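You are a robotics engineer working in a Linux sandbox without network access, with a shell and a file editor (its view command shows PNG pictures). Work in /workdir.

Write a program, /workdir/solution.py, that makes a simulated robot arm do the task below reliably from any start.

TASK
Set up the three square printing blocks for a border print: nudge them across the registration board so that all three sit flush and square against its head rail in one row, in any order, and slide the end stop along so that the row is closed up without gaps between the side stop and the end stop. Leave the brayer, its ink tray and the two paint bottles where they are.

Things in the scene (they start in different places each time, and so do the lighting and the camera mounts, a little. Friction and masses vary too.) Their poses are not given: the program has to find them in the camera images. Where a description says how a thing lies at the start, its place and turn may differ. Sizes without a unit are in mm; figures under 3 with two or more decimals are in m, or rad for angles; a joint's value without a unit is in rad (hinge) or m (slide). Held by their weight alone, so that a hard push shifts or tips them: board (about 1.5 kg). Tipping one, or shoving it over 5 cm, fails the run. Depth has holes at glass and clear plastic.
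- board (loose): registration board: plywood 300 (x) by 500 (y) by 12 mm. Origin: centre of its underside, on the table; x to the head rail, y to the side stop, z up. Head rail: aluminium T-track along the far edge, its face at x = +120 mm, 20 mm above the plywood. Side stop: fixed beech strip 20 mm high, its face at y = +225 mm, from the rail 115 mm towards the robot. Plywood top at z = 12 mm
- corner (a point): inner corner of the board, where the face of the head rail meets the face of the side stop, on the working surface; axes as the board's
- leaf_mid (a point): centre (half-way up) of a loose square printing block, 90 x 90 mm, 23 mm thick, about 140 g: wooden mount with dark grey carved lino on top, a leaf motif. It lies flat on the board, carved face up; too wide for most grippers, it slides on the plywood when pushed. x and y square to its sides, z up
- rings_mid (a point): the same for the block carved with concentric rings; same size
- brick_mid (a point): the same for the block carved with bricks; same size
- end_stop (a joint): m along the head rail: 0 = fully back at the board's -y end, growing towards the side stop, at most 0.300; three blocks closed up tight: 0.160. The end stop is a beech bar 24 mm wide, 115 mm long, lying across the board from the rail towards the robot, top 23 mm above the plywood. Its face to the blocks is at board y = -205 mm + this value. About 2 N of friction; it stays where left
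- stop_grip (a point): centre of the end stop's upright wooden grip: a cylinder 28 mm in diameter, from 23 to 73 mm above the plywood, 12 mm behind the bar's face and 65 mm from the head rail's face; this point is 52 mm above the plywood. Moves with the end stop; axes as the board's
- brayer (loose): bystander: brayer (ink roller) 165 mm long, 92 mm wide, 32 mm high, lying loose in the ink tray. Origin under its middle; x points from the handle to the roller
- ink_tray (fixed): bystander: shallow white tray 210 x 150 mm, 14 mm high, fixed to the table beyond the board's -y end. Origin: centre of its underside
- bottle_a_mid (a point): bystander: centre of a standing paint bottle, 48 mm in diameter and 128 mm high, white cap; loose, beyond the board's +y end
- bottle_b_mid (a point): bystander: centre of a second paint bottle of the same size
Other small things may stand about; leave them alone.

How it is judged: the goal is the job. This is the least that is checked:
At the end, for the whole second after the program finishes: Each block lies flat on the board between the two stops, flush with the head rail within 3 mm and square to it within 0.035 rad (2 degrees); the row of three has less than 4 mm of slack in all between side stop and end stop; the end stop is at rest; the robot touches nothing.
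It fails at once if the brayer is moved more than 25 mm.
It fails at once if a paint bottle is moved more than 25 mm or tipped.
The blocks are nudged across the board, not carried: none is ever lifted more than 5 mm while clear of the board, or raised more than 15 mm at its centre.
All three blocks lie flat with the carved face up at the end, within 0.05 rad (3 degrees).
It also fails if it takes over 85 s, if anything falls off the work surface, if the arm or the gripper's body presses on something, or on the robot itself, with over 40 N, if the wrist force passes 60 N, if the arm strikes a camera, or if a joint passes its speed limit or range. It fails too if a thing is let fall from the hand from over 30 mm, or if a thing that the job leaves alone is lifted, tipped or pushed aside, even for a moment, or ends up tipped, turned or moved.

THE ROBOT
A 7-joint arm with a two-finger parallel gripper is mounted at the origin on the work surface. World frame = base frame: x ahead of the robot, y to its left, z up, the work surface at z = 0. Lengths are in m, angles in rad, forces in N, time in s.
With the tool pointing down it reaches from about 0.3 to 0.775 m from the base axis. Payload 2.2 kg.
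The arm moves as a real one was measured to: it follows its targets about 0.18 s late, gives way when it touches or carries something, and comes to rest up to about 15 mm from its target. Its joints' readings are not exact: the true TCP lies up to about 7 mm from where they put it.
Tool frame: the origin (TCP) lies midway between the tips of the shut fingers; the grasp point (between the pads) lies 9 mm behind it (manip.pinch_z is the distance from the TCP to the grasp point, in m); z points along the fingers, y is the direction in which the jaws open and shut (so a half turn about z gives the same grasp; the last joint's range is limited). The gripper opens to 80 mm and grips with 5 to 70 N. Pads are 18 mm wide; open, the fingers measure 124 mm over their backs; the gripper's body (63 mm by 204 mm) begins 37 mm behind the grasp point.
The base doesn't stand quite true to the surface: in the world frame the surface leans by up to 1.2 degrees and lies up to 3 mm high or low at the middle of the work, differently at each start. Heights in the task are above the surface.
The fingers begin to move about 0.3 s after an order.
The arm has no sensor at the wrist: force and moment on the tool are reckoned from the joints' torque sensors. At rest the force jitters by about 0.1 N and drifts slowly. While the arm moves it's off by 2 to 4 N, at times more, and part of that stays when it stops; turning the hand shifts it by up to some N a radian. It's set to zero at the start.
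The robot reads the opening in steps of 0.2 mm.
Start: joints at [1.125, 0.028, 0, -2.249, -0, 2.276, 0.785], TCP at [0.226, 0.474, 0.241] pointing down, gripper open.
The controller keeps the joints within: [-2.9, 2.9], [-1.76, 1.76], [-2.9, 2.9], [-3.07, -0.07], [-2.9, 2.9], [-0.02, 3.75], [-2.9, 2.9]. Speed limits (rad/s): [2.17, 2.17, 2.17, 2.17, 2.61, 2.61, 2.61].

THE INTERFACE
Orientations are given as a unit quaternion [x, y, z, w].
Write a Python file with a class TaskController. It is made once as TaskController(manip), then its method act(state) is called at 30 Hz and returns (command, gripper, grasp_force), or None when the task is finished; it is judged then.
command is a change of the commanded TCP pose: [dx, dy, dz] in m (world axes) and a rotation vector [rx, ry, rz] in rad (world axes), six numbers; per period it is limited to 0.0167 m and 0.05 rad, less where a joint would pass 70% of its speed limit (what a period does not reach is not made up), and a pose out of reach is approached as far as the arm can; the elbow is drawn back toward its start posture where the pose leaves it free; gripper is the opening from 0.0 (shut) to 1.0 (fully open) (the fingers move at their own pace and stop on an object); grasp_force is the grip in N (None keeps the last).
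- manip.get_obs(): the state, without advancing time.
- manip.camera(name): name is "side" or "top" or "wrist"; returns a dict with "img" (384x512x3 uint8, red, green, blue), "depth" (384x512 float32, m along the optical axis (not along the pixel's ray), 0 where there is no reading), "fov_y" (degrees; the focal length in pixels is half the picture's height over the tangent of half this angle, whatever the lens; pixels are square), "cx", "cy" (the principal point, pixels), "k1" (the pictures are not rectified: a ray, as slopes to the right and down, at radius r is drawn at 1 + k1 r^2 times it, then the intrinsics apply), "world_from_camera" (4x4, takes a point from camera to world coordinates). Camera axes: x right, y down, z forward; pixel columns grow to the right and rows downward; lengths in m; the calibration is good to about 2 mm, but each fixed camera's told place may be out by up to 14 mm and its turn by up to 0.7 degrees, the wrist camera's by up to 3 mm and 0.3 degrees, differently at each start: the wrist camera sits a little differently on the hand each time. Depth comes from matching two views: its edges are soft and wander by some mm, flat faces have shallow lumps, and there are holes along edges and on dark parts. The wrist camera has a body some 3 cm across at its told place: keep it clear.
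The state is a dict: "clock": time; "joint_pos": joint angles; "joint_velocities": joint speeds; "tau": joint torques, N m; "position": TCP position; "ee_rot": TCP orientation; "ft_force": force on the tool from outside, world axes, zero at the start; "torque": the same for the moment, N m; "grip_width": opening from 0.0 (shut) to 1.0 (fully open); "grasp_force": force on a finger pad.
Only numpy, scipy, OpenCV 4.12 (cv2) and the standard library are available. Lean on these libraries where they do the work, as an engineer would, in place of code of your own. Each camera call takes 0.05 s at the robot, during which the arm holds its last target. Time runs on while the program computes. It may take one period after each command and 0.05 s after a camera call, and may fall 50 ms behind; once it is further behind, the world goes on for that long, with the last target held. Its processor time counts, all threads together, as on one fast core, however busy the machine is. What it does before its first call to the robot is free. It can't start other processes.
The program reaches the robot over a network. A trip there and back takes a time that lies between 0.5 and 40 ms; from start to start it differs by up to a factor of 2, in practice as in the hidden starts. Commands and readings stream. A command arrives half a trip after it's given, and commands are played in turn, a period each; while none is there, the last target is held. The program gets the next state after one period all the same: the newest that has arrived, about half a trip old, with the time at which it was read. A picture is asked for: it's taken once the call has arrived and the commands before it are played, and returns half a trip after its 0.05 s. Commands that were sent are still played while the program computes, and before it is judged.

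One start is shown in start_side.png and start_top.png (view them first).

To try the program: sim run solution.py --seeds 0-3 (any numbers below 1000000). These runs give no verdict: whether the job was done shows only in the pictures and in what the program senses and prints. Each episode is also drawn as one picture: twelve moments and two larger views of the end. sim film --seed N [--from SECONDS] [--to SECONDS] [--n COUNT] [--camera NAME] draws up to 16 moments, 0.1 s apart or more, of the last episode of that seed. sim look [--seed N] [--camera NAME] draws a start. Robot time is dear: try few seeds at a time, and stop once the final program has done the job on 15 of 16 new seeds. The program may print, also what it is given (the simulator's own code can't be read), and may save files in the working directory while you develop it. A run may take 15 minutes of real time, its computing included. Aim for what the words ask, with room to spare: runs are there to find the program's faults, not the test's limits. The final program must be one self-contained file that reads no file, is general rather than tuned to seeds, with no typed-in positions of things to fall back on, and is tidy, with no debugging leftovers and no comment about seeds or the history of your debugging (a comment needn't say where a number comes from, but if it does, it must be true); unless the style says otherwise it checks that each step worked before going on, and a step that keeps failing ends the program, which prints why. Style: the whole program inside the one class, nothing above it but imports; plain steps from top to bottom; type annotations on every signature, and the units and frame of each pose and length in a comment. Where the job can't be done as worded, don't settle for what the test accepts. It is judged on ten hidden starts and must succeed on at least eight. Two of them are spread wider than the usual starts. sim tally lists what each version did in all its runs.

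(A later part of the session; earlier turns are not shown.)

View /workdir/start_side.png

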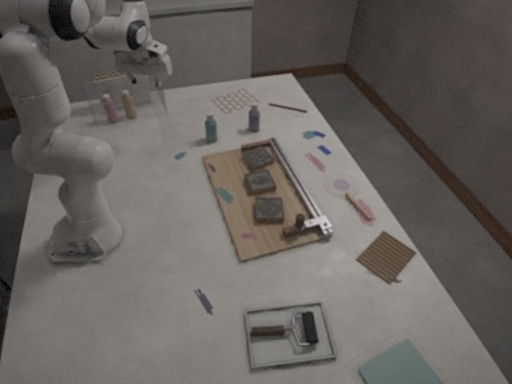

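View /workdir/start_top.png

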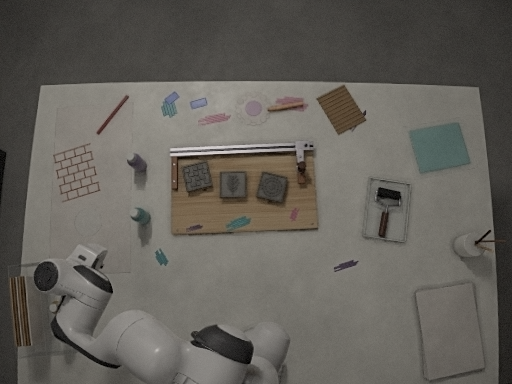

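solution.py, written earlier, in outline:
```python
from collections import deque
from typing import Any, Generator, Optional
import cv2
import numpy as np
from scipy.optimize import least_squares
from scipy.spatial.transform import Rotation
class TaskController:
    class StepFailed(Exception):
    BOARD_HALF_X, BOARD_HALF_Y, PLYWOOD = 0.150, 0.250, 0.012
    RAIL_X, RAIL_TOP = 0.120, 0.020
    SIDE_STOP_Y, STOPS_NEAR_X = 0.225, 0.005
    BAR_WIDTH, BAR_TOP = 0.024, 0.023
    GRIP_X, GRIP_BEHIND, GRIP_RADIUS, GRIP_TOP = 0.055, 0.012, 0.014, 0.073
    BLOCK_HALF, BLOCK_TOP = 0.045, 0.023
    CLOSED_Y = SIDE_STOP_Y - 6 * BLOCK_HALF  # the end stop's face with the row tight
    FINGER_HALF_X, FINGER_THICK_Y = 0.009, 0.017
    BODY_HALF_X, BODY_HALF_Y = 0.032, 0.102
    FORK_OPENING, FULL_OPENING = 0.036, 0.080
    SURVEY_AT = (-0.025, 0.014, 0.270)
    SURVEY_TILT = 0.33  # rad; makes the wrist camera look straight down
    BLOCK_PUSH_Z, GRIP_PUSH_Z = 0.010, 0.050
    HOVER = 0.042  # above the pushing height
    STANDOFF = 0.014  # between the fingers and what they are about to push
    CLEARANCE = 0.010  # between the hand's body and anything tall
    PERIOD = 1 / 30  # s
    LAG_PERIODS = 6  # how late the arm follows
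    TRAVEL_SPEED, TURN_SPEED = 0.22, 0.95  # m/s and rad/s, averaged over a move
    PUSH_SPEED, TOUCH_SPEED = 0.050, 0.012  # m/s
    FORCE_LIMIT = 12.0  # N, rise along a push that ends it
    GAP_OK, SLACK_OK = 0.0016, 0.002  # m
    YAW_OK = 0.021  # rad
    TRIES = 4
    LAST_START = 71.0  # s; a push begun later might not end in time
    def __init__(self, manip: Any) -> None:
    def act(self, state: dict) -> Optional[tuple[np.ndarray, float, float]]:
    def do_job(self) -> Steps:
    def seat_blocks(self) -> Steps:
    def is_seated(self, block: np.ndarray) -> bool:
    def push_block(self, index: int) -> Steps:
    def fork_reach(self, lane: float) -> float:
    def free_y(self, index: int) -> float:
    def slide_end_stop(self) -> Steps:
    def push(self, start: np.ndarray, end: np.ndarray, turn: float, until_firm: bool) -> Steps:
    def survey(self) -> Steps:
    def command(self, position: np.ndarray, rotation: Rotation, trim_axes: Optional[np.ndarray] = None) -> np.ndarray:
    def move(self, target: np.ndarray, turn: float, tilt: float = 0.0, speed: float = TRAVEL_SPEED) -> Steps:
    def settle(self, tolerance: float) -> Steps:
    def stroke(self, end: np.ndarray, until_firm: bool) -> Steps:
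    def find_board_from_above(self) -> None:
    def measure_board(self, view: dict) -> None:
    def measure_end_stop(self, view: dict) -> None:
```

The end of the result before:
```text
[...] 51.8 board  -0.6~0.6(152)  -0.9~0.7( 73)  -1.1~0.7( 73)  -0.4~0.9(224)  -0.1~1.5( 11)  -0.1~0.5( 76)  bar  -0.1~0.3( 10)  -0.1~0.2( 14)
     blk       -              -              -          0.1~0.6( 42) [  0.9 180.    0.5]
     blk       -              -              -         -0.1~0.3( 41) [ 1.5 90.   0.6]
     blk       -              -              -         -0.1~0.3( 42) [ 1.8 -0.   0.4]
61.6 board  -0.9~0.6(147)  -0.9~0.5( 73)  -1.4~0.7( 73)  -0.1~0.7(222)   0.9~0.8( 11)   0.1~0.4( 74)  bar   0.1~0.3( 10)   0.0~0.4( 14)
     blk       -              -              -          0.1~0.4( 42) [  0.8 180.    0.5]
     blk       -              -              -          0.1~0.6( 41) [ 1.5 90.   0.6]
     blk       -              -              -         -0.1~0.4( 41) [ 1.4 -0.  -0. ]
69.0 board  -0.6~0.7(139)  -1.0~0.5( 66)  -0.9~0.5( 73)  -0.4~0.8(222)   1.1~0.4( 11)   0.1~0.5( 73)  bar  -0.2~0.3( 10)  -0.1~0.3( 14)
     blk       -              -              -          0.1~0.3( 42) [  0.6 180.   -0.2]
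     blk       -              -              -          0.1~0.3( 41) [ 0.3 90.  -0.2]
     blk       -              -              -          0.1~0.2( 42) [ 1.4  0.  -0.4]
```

```bash
cd /workdir; cat solution.py devtail.py > dev.py; sim run dev.py --seeds 20,2,9,7 || sim run dev.py --seeds 20
```

```text
seed 20: ran (73.13 s, 0.23 s of it while the program computed)
  peaks (forces smoothed over 0.04 s; joint_speed as a share of its limit): {'wrist_N': 8.54, 'joint_speed': 0.64}
  printed:
    2.7 board [471.5  53.9  15.9   0.7] gap [62.5 47.8 69.2] y [ 153.9   30.1 -102.5] yaw [10.4 16.9 -8. ] slack 160.5
       stroke 6.3-8.9 open 0.036 firm True reg [ 1.7 -2.7  0.4] end err [-2.4 -0.3 -0.7] dF [-3.6 -1.8 -0.8] z 9.2..11.1
    11.2 board [471.2  53.8  16.    0.8] gap [62.9  1.6 69.3] y [ 154.2   25.3 -102.4] yaw [10.1 -1.1 -7.9] slack 159.7
       stroke 14.1-15.6 open 0.036 firm True reg [ 1.5 -1.4  1. ] end err [-2.2  0.2 -0.6] dF [-3.6 -0.2  2.8] z 9.3..11.4
    17.9 board [471.1  54.1  16.    0.8] gap [62.7  1.2 69.3] y [ 153.7   24.6 -102.8] yaw [10.3 -0.4 -7.9] slack 159.8
       stroke 21.4-24.3 open 0.036 firm True reg [ 1.  -2.9 -0.3] end err [-1.8 -0.5 -0.3] dF [-1.9 -0.8  1.3] z 9.6..12.0
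    26.7 board [471.1  54.4  15.9   0.7] gap [ 1.3  0.9 69.2] y [ 151.4   24.7 -102.7] yaw [-0.4 -0.5 -7.9] slack 160.0
       stroke 29.8-32.1 open 0.036 firm False reg [ 2.  -1.5  0.7] end err [-2.7 -0.1 -0.8] dF [-1.4  0.2 -2.4] z 8.6..12.2
    34.4 board [471.   53.8  16.    0.7] gap [ 1.2  1.1 16. ] y [ 151.2   24.5 -101.7] yaw [-0.9 -0.3 -0.8] slack 159.7
       stroke 38.2-40.3 open 0.0 firm True reg [ 2.  -2.4  1.5] end err [ 0.2  0.1 -0.7] dF [-4.1 -0.8  5.9] z 8.7..12.0
    43.4 board [471.   53.8  16.1   0.7] gap [1.4 1.1 0.9] y [ 151.3   24.5 -100.6] yaw [-0.4 -0.5 -0.1] slack 160.6
       stroke 47.7-52.9 open 0.0 firm True reg [4.3 0.4 3.1] end err [ 0.1 -0.2  1.1] dF [ 0.1 -7.2  1.9] z 48.3..51.2
    56.2 board [470.1  53.7  16.2   0.8] gap [0.5 1.1 1.4] y [180.  88.  -2.] yaw [0.7 1.4 1.4] slack 2.3
       stroke 59.7-61.2 open 0.036 firm True reg [ 1.1 -1.8  0.9] end err [-2.1  1.4 -0.9] dF [-1.6  1.1 -1.7] z 9.1..12.6
    63.7 board [470.9  54.   15.9   0.7] gap [1.8 0.9 1.8] y [180.  88.  -2.] yaw [-0.4  0.1  1.1] slack 2.2
       stroke 67.2-68.7 open 0.0 firm True reg [ 1.2 -0.5  1. ] end err [-1.2  0.3 -0.6] dF [-4.3 -1.1  1.4] z 9.3..11.5
    71.6 board [470.9  53.7  16.    0.7] gap [1.7 0.9 0.7] y [180.  90.  -2.] yaw [-0.3  0.6  0.7] slack 2.1
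    Stopped at 71.6 s: no time is left for another push
seed 2: ran (52.21 s, 0.19 s of it while the program computed)
  peaks (forces smoothed over 0.04 s; joint_speed as a share of its limit): {'wrist_N': 10.3, 'joint_speed': 0.65}
  printed:
    2.4 board [432.5  63.9  13.5  -8.4] gap [52.2 70.8 62.3] y [162.2  33.  -95.4] yaw [  4.1 -15.  -12.1] slack 140.3
       stroke 6.0-8.9 open 0.036 firm True reg [ 4.1 -2.7 -1.8] end err [ 0.7 -0.2  0.2] dF [-1.5 -2.1 -1.3] z 9.3..12.6
    11.4 board [432.4  64.6  13.8  -8.3] gap [ 1.7 71.1 62.3] y [158.   33.1 -95.6] yaw [ -1.2 -15.5 -12. ] slack 139.7
       stroke 14.8-16.5 open 0.036 firm True reg [ 2.7 -1.5 -0.5] end err [-0.3  0.8 -0.1] dF [-1.4 -0.3  1.5] z 9.1..12.4
    19.0 board [432.4  64.7  13.8  -8.3] gap [ 1.6 71.  62.5] y [157.9  33.1 -95.6] yaw [ -1.  -15.4 -12.1] slack 139.7
       stroke 22.4-24.1 open 0.036 firm True reg [ 2.9 -1.5 -0.6] end err [-0.2  0.7 -0.1] dF [-3.4  0.2  2.7] z 9.2..11.9
    26.5 board [432.4  64.7  13.8  -8.3] gap [ 1.6 71.  62.5] y [157.9  32.9 -95.6] yaw [ -0.7 -15.4 -12. ] slack 139.8
       stroke 29.9-32.0 open 0.036 firm False reg [ 3.4 -1.5 -0.4] end err [-2.9 -0.3 -0.4] dF [ 0.2  2.1 -1.1] z 9.6..12.2
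    34.3 board [432.   64.   13.8  -8.4] gap [ 1.5 70.6 24.1] y [157.8  32.9 -94.2] yaw [ -0.6 -15.6   0.5] slack 139.8
       stroke 38.1-40.2 open 0.0 firm True reg [ 0.4 -0.4  0.5] end err [-0.5  0.  -0.8] dF [-7.3 -0.1  4.6] z 8.6..12.2
    43.2 board [431.9  63.4  13.9  -8.4] gap [ 1.8 70.9  1. ] y [157.9  33.  -93.4] yaw [ -0.8 -15.2   0.4] slack 139.9
       stroke 46.6-48.3 open 0.036 firm True reg [ 3.  -2.9 -0.7] end err [-0.3  0.4 -0.6] dF [-1.4 -0.6  2.4] z 9.3..12.1
    50.8 board [432.3  64.7  13.8  -8.4] gap [ 1.6 71.   1. ] y [158.   33.  -93.2] yaw [ -1.1 -15.3   0.3] slack 139.7
    Stopped at 50.8 s: block 1 from the side stop will not sit against the rail
seed 9: ran (73.98 s, 0.3 s of it while the program computed)
  peaks (forces smoothed over 0.04 s; joint_speed as a share of its limit): {'wrist_N': 4.64, 'joint_speed': 0.58}
  printed:
    2.9 board [499.8   4.4  16.    5.9] gap [45.7 84.2 85.3] y [163.7  30.3 -92.9] yaw [ 14.5 -14.9   9.6] slack 138.5
       stroke 6.3-8.9 open 0.036 firm True reg [ 1.3 -4.2 -0.9] end err [-2.   0.3 -0. ] dF [-2.5  1.5  1.5] z 9.3..12.7
    11.4 board [499.4   4.1  16.1   5.9] gap [ 0.2 84.  85.2] y [160.8  30.2 -92.9] yaw [ -0.1 -15.    9.6] slack 138.3
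       stroke 14.4-17.8 open 0.036 firm True reg [ 1.8 -4.3  0. ] end err [-2.3  0.1 -0.3] dF [-4.6  0.5  4.9] z 9.5..12.0
    20.1 board [499.5   4.   16.2   5.9] gap [ 0.1  1.  85.3] y [160.8  32.4 -92.8] yaw [ 0.3 -1.1  9.6] slack 138.6
       stroke 23.4-25.9 open 0.036 firm False reg [ 2.6 -2.8  1.6] end err [-2.8 -0.2 -0.3] dF [-1.1 -2.8 -1.4] z 9.5..11.9
    28.3 board [499.2   3.8  16.2   5.9] gap [ 0.2  0.8 21.5] y [160.9  32.3 -92.5] yaw [-0.3 -0.6  0.1] slack 138.0
       stroke 32.4-34.5 open 0.0 firm True reg [ 1.5 -4.5  2.5] end err [-0.6 -0.2 -0.6] dF [-3.6 -1.6  0.9] z 9.3..11.9
    37.5 board [499.    3.3  16.1   5.8] gap [0.  0.8 0.5] y [160.9  32.4 -92.1] yaw [ 0.2 -0.7 -0.1] slack 138.3
       stroke 41.8-47.0 open 0.0 firm True reg [ 2.8 -2.2  4.9] end err [2.6 6.2 0.2] dF [ 1.1 -6.2  2.1] z 47.5..50.5
    50.2 board [499.4  10.6  16.1   6.6] gap [1.8 1.9 2. ] y [180.  90.  -2.] yaw [1.6 1.7 1.8] slack 2.2
       stroke 54.0-55.7 open 0.036 firm True reg [ 1.1 -3.9 -0.6] end err [-1.9  2.7 -0.8] dF [-1.6  1.7 -1.3] z 9.1..11.9
    58.2 board [500.   11.7  16.    6.5] gap [-0.1  1.2  1.7] y [180.  88.  -2.] yaw [0.4 1.5 1.5] slack 2.6
       stroke 61.9-63.4 open 0.036 firm True reg [ 2.1 -3.1  0.8] end err [-2.1  2.  -0.5] dF [-6.3  2.8  1.1] z 9.3..11.5
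    65.7 board [500.   11.5  16.1   6.5] gap [-0.3  1.   1.6] y [180.  90.  -2.] yaw [0.2 1.3 1.6] slack 2.0
       stroke 68.7-70.2 open 0.036 firm True reg [ 2.1 -5.3  0.8] end err [-1.2  1.1 -0.6] dF [-3.9 -0.7 -0.1] z 9.2..11.4
    72.5 board [500.1  11.5  16.1   6.5] gap [-0.1  0.6  1.8] y [180.  90.  -2.] yaw [0.5 0.3 1.2] slack 2.2
    Stopped at 72.5 s: no time is left for another push
seed 7: ran (76.07 s, 0.24 s of it while the program computed)
  peaks (forces smoothed over 0.04 s; joint_speed as a share of its limit): {'wrist_N': 8.07, 'joint_speed': 0.59}
  printed:
    3.4 board [553.8 -71.2  16.1  -4.5] gap [36.8 45.1 37.7] y [159.4  26.2 -99.1] yaw [-15.1   4.8   0.4] slack 150.8
       stroke 7.2-9.6 open 0.036 firm True reg [ 0.8 -3.6 -2.1] end err [-1.8  0.1 -0.4] dF [-5.3  2.4 -0.2] z 9.5..11.0
    12.1 board [553.6 -71.3  16.2  -4.4] gap [ 1.2 44.9 37.9] y [164.2  26.1 -99.5] yaw [-1.1  4.7  0.2] slack 150.7
       stroke 15.3-16.9 open 0.036 firm False reg [ 2.8 -2.5  1.4] end err [-2.7 -0.4 -0. ] dF [-1.   1.   1.1] z 9.3..12.0
    19.2 board [553.5 -71.6  16.2  -4.5] gap [ 1.4 45.  23. ] y [164.6  26.1 -99.1] yaw [-1.5  4.6  0.5] slack 150.9
       stroke 22.7-24.2 open 0.036 firm True reg [ 0.4 -3.4 -1.7] end err [-1.1 -0.1 -0.6] dF [-5.1 -1.3 -1.3] z 9.3..11.4
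    26.7 board [553.7 -71.2  16.2  -4.5] gap [ 0.6 45.  22.8] y [164.7  26.1 -99.1] yaw [-0.2  4.6  0.6] slack 150.8
       stroke 30.8-33.0 open 0.0 firm True reg [ 3.1 -2.1  1.4] end err [ 1.1 -0.5  0.9] dF [-2.3 -2.9  4.1] z 10.4..12.1
    36.0 board [553.7 -71.5  16.2  -4.6] gap [ 1.1 45.4  1. ] y [165.1  26.3 -99.2] yaw [-0.4  4.5  0.2] slack 150.6
       stroke 40.3-42.8 open 0.036 firm True reg [ 1.2 -3.3 -0. ] end err [-1.7  0.3 -0.8] dF [-5.5 -1.6 -0.5] z 8.6..10.9
    45.1 board [553.6 -71.4  16.2  -4.5] gap [0.9 1.2 1. ] y [164.9  26.1 -99.2] yaw [-0.5 -0.3  0.2] slack 151.1
       stroke 49.5-54.6 open 0.0 firm True reg [5.3 0.2 3.8] end err [-0.2 -0.5  0.9] dF [-4.5 -7.7  4.1] z 48.0..51.2
    57.9 board [553.  -71.5  16.2  -4.5] gap [1.3 1.6 1.5] y [180.  88.  -2.] yaw [0.7 1.7 1.7] slack 2.4
       stroke 62.1-63.7 open 0.0 firm True reg [ 1.9 -2.1  0.4] end err [-0.1  0.  -0.1] dF [-3.   0.2  2.6] z 9.2..11.6
    66.6 board [553.6 -71.9  16.1  -4.6] gap [2.4 2.5 2.3] y [180.  90.  -2.] yaw [0.9 1.1 2.6] slack 2.3
       stroke 70.2-71.8 open 0.0 firm True reg [ 1.6 -0.8  0.3] end err [-1.1 -0.8 -0.3] dF [-3.  -0.2  2.2] z 9.2..11.5
    74.6 board [553.5 -71.8  16.1  -4.6] gap [2.4 2.5 2.2] y [180.  90.  -2.] yaw [1.7 1.4 2.2] slack 2.2
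    Stopped at 74.6 s: no time is left for another push
seed 2 drawn, picture: /workdir/pics/film_6_2.png
seed 7 drawn, picture: /workdir/pics/film_6_7.png
seed 9 drawn, picture: /workdir/pics/film_6_9.png
seed 20 drawn, picture: /workdir/pics/film_6_20.png
4 run
```

```bash
cd /workdir; ls data; cat > an3.py <<'E'
import pickle,glob,numpy as np,sys,cv2
from solution import TaskController as T
class M:
    def camera(s,n): return s.v
m=M();c=T(m);ims=[]
for a in sys.argv[1:]:
    f,k=a.split(':');log,shots,strokes=pickle.load(open(sorted(glob.glob(f'data/run*{f}*'))[-1],'rb'))
    n,t,v,B,bl,sy=shots[int(k)]
    m.v=v;c.board=B.copy();v=c.take_view('wrist')
    if int(k)%2: c.measure_board(v);c.measure_end_stop(v);c.measure_blocks(v)
    else: c.blocks=bl;c.stop_y=sy;c.register_close_up()
    xs=np.arange(.16,-.005,-.00035);ys=np.arange(.26,-.09,-.00035)
    h=c.plan_view(v,xs,ys,.022);z=cv2.applyColorMap(np.nan_to_num(np.clip((h+.014)/.045*255,0,255)).astype('u1'),cv2.COLORMAP_TURBO)
    x,y=np.meshgrid(xs,ys,indexing='ij');P=np.dstack([x,y,0*x+.022]);S=cv2.transform(P,(np.linalg.inv(v['world_from_camera'])@c.board)[:3]);s=S[...,:2]/S[...,2:];s*=1+v['k1']*(s**2).sum(-1,keepdims=True)
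    g=cv2.remap(v['img'][...,::-1].copy(),cv2.transform(s,v['lens'][:2]).astype('f4'),None,cv2.INTER_CUBIC);g=cv2.convertScaleAbs(g,alpha=1.6)
    for im in(z,g):
        for X in(.12,.03): im[int(round((.16-X)/.00035)),::6]=(0,255,0)
        for Y in(.225,-.045): im[::6,int(round((.26-Y)/.00035))]=(0,255,0)
    ims.append(np.hstack([z,g]))
cv2.imwrite('m.png',np.vstack(ims))
E
python3 an3.py _499:11 _553:13 _432:7 2>&1 | tail -1
```

```text
probe_1799216385.pkl
run_1799217228.25_504.pkl
run_1799217523.17_444.pkl
run_1799217576.74_464.pkl
run_1799217581.60_556.pkl
run_1799217585.36_512.pkl
IndexError: list index out of range
```

```bash
cd /workdir; python3 an3.py _512:11 _556:13 _444:7 _464:13
```

View /workdir/m.png

```bash
cd /workdir; sim film --seed 7 --from 49.5 --to 55.5 --n 12 --camera wrist; python3 an.py 3 s | tail -45;  python3 an.py 4 s | sed -n 21,25p; python3 an.py 1 s | sed -n 21,25p
```

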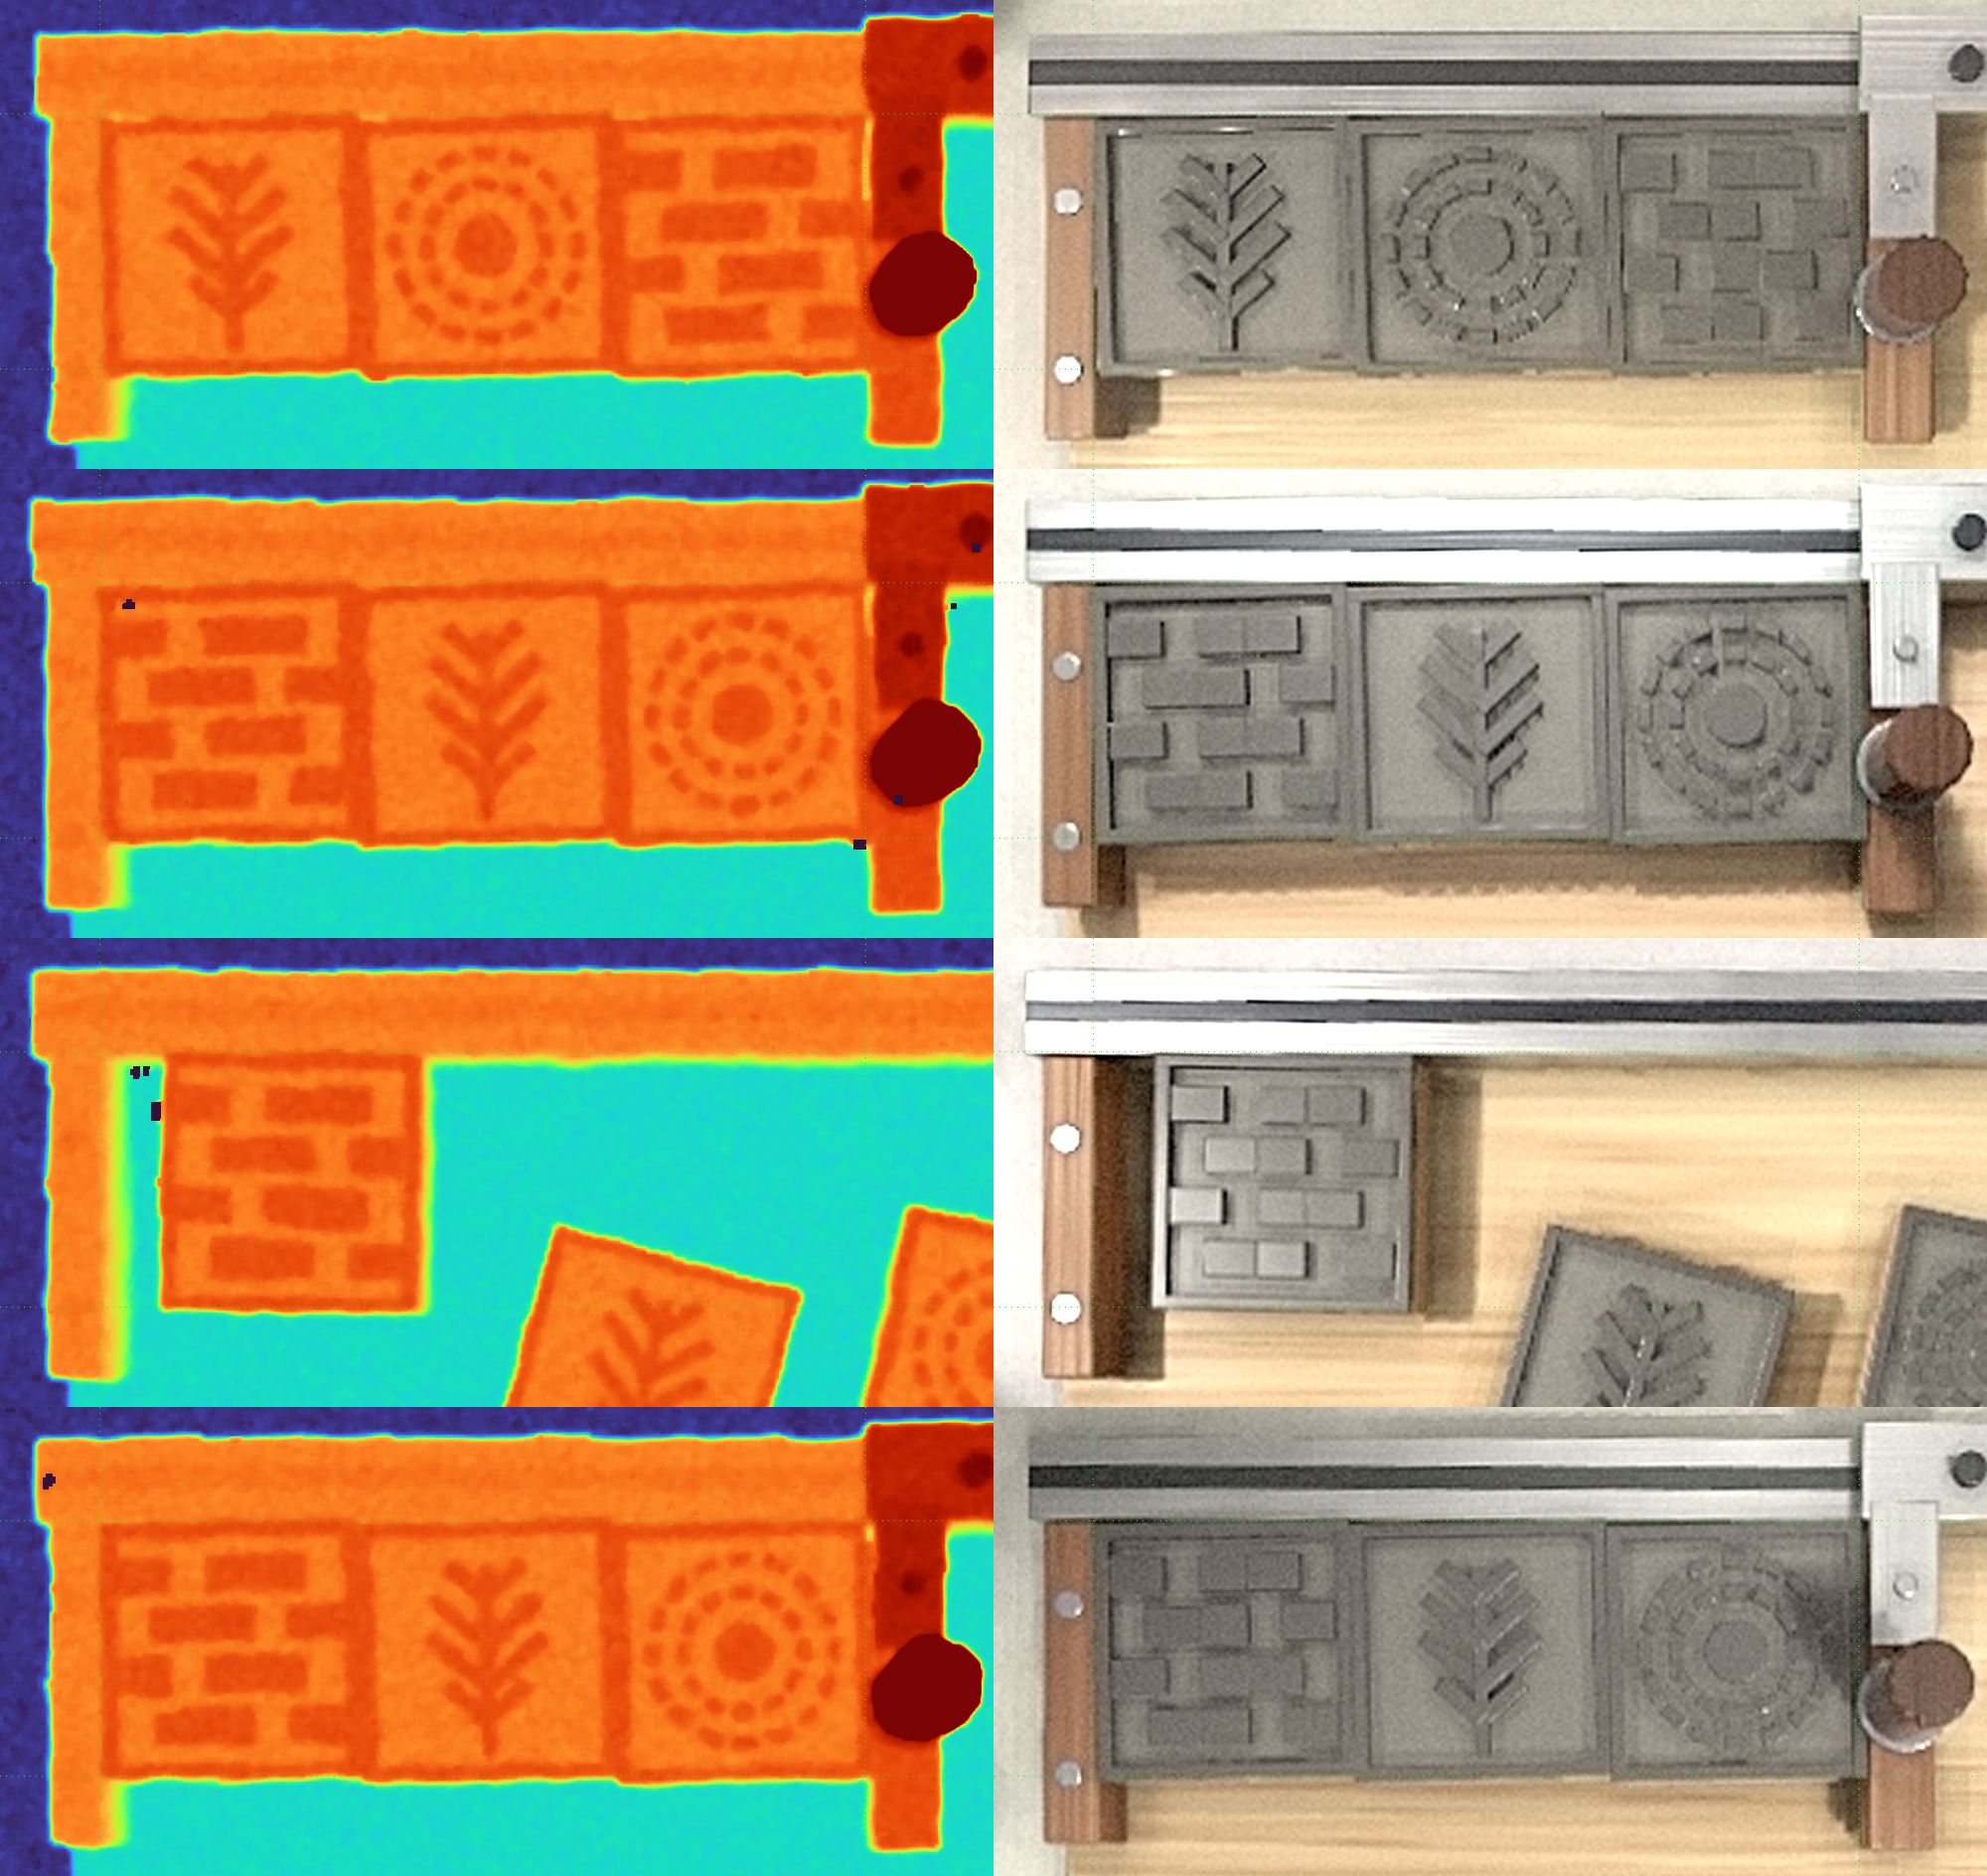

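```text
picture: /workdir/pics/part_0_7.png
stroke 7.1583 True
 pos [-22.7 -19.7 -17.1 -14.8 -12.9 -11.3 -10.1  -9.   -8.2  -7.4  -6.6  -5.9  -5.1  -4.3  -3.6  -2.8  -2.   -1.9  -1.9  -1.9  -1.8  -1.8  -1.8  -1.9  -1.9  -2.6]
 vel [ 46.2  42.6  38.2  33.2  28.1  22.1  18.   14.6  12.4  11.7  11.4  11.3  11.4  11.7  11.5  11.6  11.5  -0.8   1.    0.4   0.6   0.6  -0.8  -0.3  -1.3 -13.7]
 lag [  9.4   8.3   7.1   5.9   4.9   4.1   3.6   3.4   3.3   3.3   3.4   3.4   3.4   3.5   3.5   3.5   3.5   4.2   5.    5.7   5.5   1.7  -4.2 -10.6 -15.6 -17.1]
 F   [-0.9  0.6 -1.5 -1.  -0.4 -2.  -1.9 -1.4 -1.5 -1.  -0.9 -1.6 -1.4 -1.8 -1.4 -2.5 -2.7 -3.7 -4.5 -4.8 -5.3 -5.5 -5.3 -4.7 -3.5 -0.6]
stroke 15.2917 False
 pos [-28.6 -27.2 -25.2 -22.8 -20.3 -17.9 -15.9 -14.4 -13.1 -11.9 -10.9  -9.9  -9.   -8.2  -7.4  -6.6  -5.8  -5.1  -4.3  -3.5  -2.7  -1.9  -1.4  -1.6  -2.2  -4.1]
 vel [ 12.8  22.7  32.4  37.6  37.6  34.2  28.6  21.3  18.8  17.2  15.8  13.9  12.7  12.1  12.1  11.9  11.7  11.9  11.9  11.9  12.2  11.9   5.   -4.3 -11.3 -34.4]
 lag [  5.7   7.    7.4   7.    6.3   5.4   4.7   4.2   3.8   3.4   3.2   3.    2.9   2.9   2.9   2.9   2.9   3.    3.    3.    1.9  -3.6 -10.7 -16.5 -18.5 -16.6]
 F   [-1.1 -0.9 -1.7 -2.  -1.9 -1.4 -1.2 -1.2 -2.8 -2.6 -2.  -2.3 -1.6 -0.8 -1.7 -2.  -2.6 -1.9 -1.8 -0.6 -0.9 -1.8 -0.9 -0.1 -0.3  1.1]
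stroke 22.7 True
 pos [-15.7 -15.1 -14.2 -13.1 -11.9 -10.9  -9.9  -9.   -8.2  -7.3  -6.4  -5.5  -4.6  -3.7  -2.9  -2.2  -1.7  -1.1  -1.1  -1.1  -1.1  -1.1  -1.2  -1.2  -1.4  -2.2]
 vel [  5.   10.6  15.   16.8  16.7  15.6  14.1  13.2  13.2  12.9  13.5  13.5  13.9  13.3  12.4   8.3   8.    7.9  -0.1   0.5   0.   -0.1  -1.2  -0.5  -4.2 -17. ]
 lag [  2.5   3.    3.1   2.9   2.5   2.3   2.1   2.    2.    1.9   1.8   1.7   1.6   1.5   1.4   1.6   1.9   2.1   2.9   3.7   3.5  -0.7  -6.9 -13.1 -17.1 -16.9]
 F   [ 0.4 -0.4  0.  -0.6 -0.2 -0.1 -0.3 -2.1 -2.4 -2.7 -2.8 -1.3  0.2  1.1  0.6 -0.8 -1.2 -3.8 -3.6 -3.4 -4.1 -4.5 -4.  -3.6 -2.2 -1.5]
stroke 30.7583 True
 pos [-13.7 -12.1 -10.8  -9.7  -8.8  -7.9  -7.1  -6.3  -5.6  -4.8  -4.   -3.2  -2.4  -1.6  -0.8  -0.1   0.7   0.9   0.9   0.9   1.1   1.3   1.2   1.2   1.1  -0.1]
 vel [ 25.7  22.5  19.1  15.7  13.7  12.4  11.7  11.6  11.6  11.6  11.8  11.6  11.9  11.8  11.9  11.9  11.8  -0.6   0.5   0.    4.1   2.9  -1.3  -0.1  -4.1 -23.9]
 lag [  4.4   3.7   3.2   2.9   2.7   2.7   2.7   2.7   2.7   2.7   2.7   2.8   2.8   2.8   2.8   2.8   2.8   3.5   4.3   5.1   4.6  -0.   -6.5 -13.1 -17.3 -16.8]
 F   [-1.9 -3.2 -3.2 -4.3 -4.  -3.9 -3.6 -3.  -3.1 -4.  -4.5 -4.1 -3.4 -4.2 -3.7 -3.6 -3.  -4.3 -4.9 -5.4 -4.8 -6.5 -5.6 -5.2 -2.4  0.7]
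stroke 40.3 True
 pos [-23.8 -20.7 -18.  -15.5 -13.5 -11.8 -10.3  -9.2  -8.2  -7.3  -6.5  -5.7  -4.9  -4.1  -3.3  -2.5  -1.8  -1.8  -1.7  -1.7  -1.7  -1.6  -1.7  -1.7  -1.8  -2.3]
 vel [ 47.8  44.8  40.4  35.3  29.7  24.4  20.   16.6  14.3  13.   12.2  11.9  11.9  11.8  11.9  11.8  10.7  -0.    1.1   0.5   0.7   0.5  -0.9  -0.   -2.  -10.1]
 lag [  9.6   8.4   7.2   6.    4.9   3.9   3.3   3.    2.8   2.7   2.7   2.7   2.7   2.7   2.7   2.7   2.7   3.5   4.3   5.1   4.9   1.1  -4.7 -10.9 -15.8 -17.4]
 F   [-1.1 -1.8 -4.4 -2.9 -1.5 -0.9 -1.2 -1.  -1.5 -1.7 -1.6 -1.3 -1.9 -2.1 -2.9 -3.9 -4.1 -4.4 -4.  -4.5 -5.3 -5.4 -4.7 -4.6 -3.7 -1.7]
stroke 49.5167 True
 pos [-13.3 -12.1 -11.1 -10.4  -9.8  -9.1  -8.5  -7.8  -7.   -6.2  -5.4  -4.6  -3.8  -3.   -2.2  -1.3  -0.5  -0.5  -0.5  -0.5  -0.5  -0.5  -0.5  -0.6  -0.7  -0.9]
 vel [21.8 16.3 12.8 10.8  9.5  9.5 10.2 10.8 11.3 12.  12.3 12.1 12.  12.4 12.3 12.4 12.5 -0.5  0.1  0.1  0.4  0.5 -0.3 -1.6 -2.4 -3.4]
 lag [18.2 17.8 17.6 17.7 17.9 18.  18.2 18.3 18.3 18.3 18.3 18.3 18.3 18.3 18.3 18.2 18.2 19.  19.8 20.6 20.6 17.7 12.8  6.7 -0.  -6.4]
 F   [-2.8 -3.5 -2.5 -3.6 -2.8 -3.  -3.5 -4.8 -4.  -3.3 -3.9 -4.  -3.7 -3.9 -3.2 -4.1 -7.6 -6.  -6.1 -6.5 -6.9 -7.4 -7.1 -5.7 -3.7 -1.4]
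stroke 62.0917 True
 pos [-16.  -14.8 -13.6 -12.3 -11.1 -10.1  -9.1  -8.2  -7.3  -6.3  -5.4  -4.4  -3.5  -2.7  -1.9  -1.1  -0.3  -0.2  -0.2  -0.2  -0.1  -0.1  -0.1  -0.1  -0.3  -1.2]
 vel [ 13.8  17.9  19.2  18.6  17.2  15.2  14.2  13.8  13.7  14.3  14.4  14.1  13.   12.6  12.1  12.1  11.2  -0.3  -0.1   0.8   1.2   0.3  -1.5  -0.4  -4.5 -18.9]
 lag [  4.7   4.7   4.4   3.9   3.6   3.3   3.1   3.    2.9   2.7   2.6   2.4   2.3   2.3   2.3   2.3   2.3   3.1   3.8   4.6   4.2  -0.1  -6.5 -13.  -17.1 -16.8]
 F   [-0.3 -1.2  0.3 -0.9 -0.8 -0.8 -1.4 -2.1 -1.6 -0.5 -1.4 -1.1 -1.5 -1.5 -0.1 -0.6 -1.  -1.9 -2.2 -2.5 -3.1 -2.6 -2.6 -2.5 -1.2  0.1]
stroke 70.1667 True
 pos [-17.6 -16.5 -15.1 -13.6 -12.3 -11.  -10.   -9.   -8.1  -7.3  -6.4  -5.5  -4.6  -3.8  -3.   -2.2  -1.4  -1.2  -1.2  -1.2  -1.1  -1.1  -1.2  -1.2  -1.4  -2.3]
 vel [ 12.2  17.8  21.4  22.1  20.3  17.7  15.5  13.6  13.2  12.9  13.7  13.1  12.7  12.3  12.3  12.2  12.   -1.5   0.5   0.1   0.6   0.2  -1.4  -0.   -4.4 -18.9]
 lag [  4.6   4.8   4.6   4.1   3.5   3.1   2.8   2.7   2.6   2.5   2.4   2.3   2.3   2.3   2.2   2.2   2.2   2.9   3.6   4.4   4.1  -0.2  -6.6 -13.  -17.1 -16.8]
 F   [-2.  -1.7  0.7  0.5 -0.5 -1.9 -2.4 -1.8 -1.7 -0.9 -0.  -0.8 -1.8 -1.9 -1.9 -2.2 -2.9 -4.2 -4.6 -4.3 -4.7 -5.1 -4.4 -4.1 -3.3 -1.7]
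stroke 41.8083 True
 pos [-7.7 -7.  -6.2 -5.4 -4.6 -3.8 -2.9 -2.1 -1.3 -0.5  0.   0.5  1.1  1.6  2.2  2.8  3.5  4.1  4.8  5.5  6.2  7.   7.7  7.9  7.8  7.5]
 vel [10.7 11.5 11.7 12.3 12.3 12.3 12.4 12.3 12.2 12.3  7.8  7.8  7.7  8.5  9.1  9.5  9.5  9.7 10.  10.5 11.1 11.9  9.1  0.4 -2.7 -4.7]
 lag [ 16.9  16.9  16.9  16.9  16.9  16.9  16.9  16.9  16.9  16.8  17.1  17.4  17.7  17.9  18.1  18.3  18.5  18.6  18.7  18.9  18.1  14.4   8.6   2.   -4.7 -10.8]
 F   [-4.5 -4.4 -4.2 -3.9 -4.2 -4.2 -4.1 -3.1 -2.6 -1.7 -2.  -3.  -3.2 -3.8 -3.8 -3.3 -3.8 -4.2 -3.9 -4.1 -3.6 -3.2 -2.5 -2.  -0.5  1.9]
stroke 38.0833 True
 pos [-17.3 -15.1 -13.3 -11.7 -10.4  -9.4  -8.5  -7.7  -6.9  -6.1  -5.3  -4.5  -3.7  -2.9  -2.1  -1.3  -0.7  -0.5  -0.5  -0.5  -0.5  -0.5  -0.5  -0.5  -0.6  -1.2]
 vel [ 34.8  31.   27.3  22.6  17.9  14.6  12.5  11.6  11.7  11.8  12.6  12.2  11.9  11.7  12.   11.6   8.5   0.2   0.3   0.3   0.2   0.4  -0.8  -0.1  -2.6 -12.4]
 lag [  6.3   5.4   4.4   3.6   3.2   2.9   2.9   2.9   2.9   2.9   2.8   2.8   2.8   2.9   2.9   2.9   3.    3.7   4.5   5.2   5.1   1.3  -4.6 -10.9 -15.8 -17.3]
 F   [-1.3 -0.4 -1.2 -1.7 -1.9 -2.2 -2.4 -1.8 -1.5 -1.5 -0.7 -1.5 -1.2 -1.3 -1.9 -2.  -3.3 -4.6 -4.9 -5.2 -6.  -6.5 -6.4 -6.5 -5.7 -0.5]
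```

View /workdir/pics/part_0_7.png

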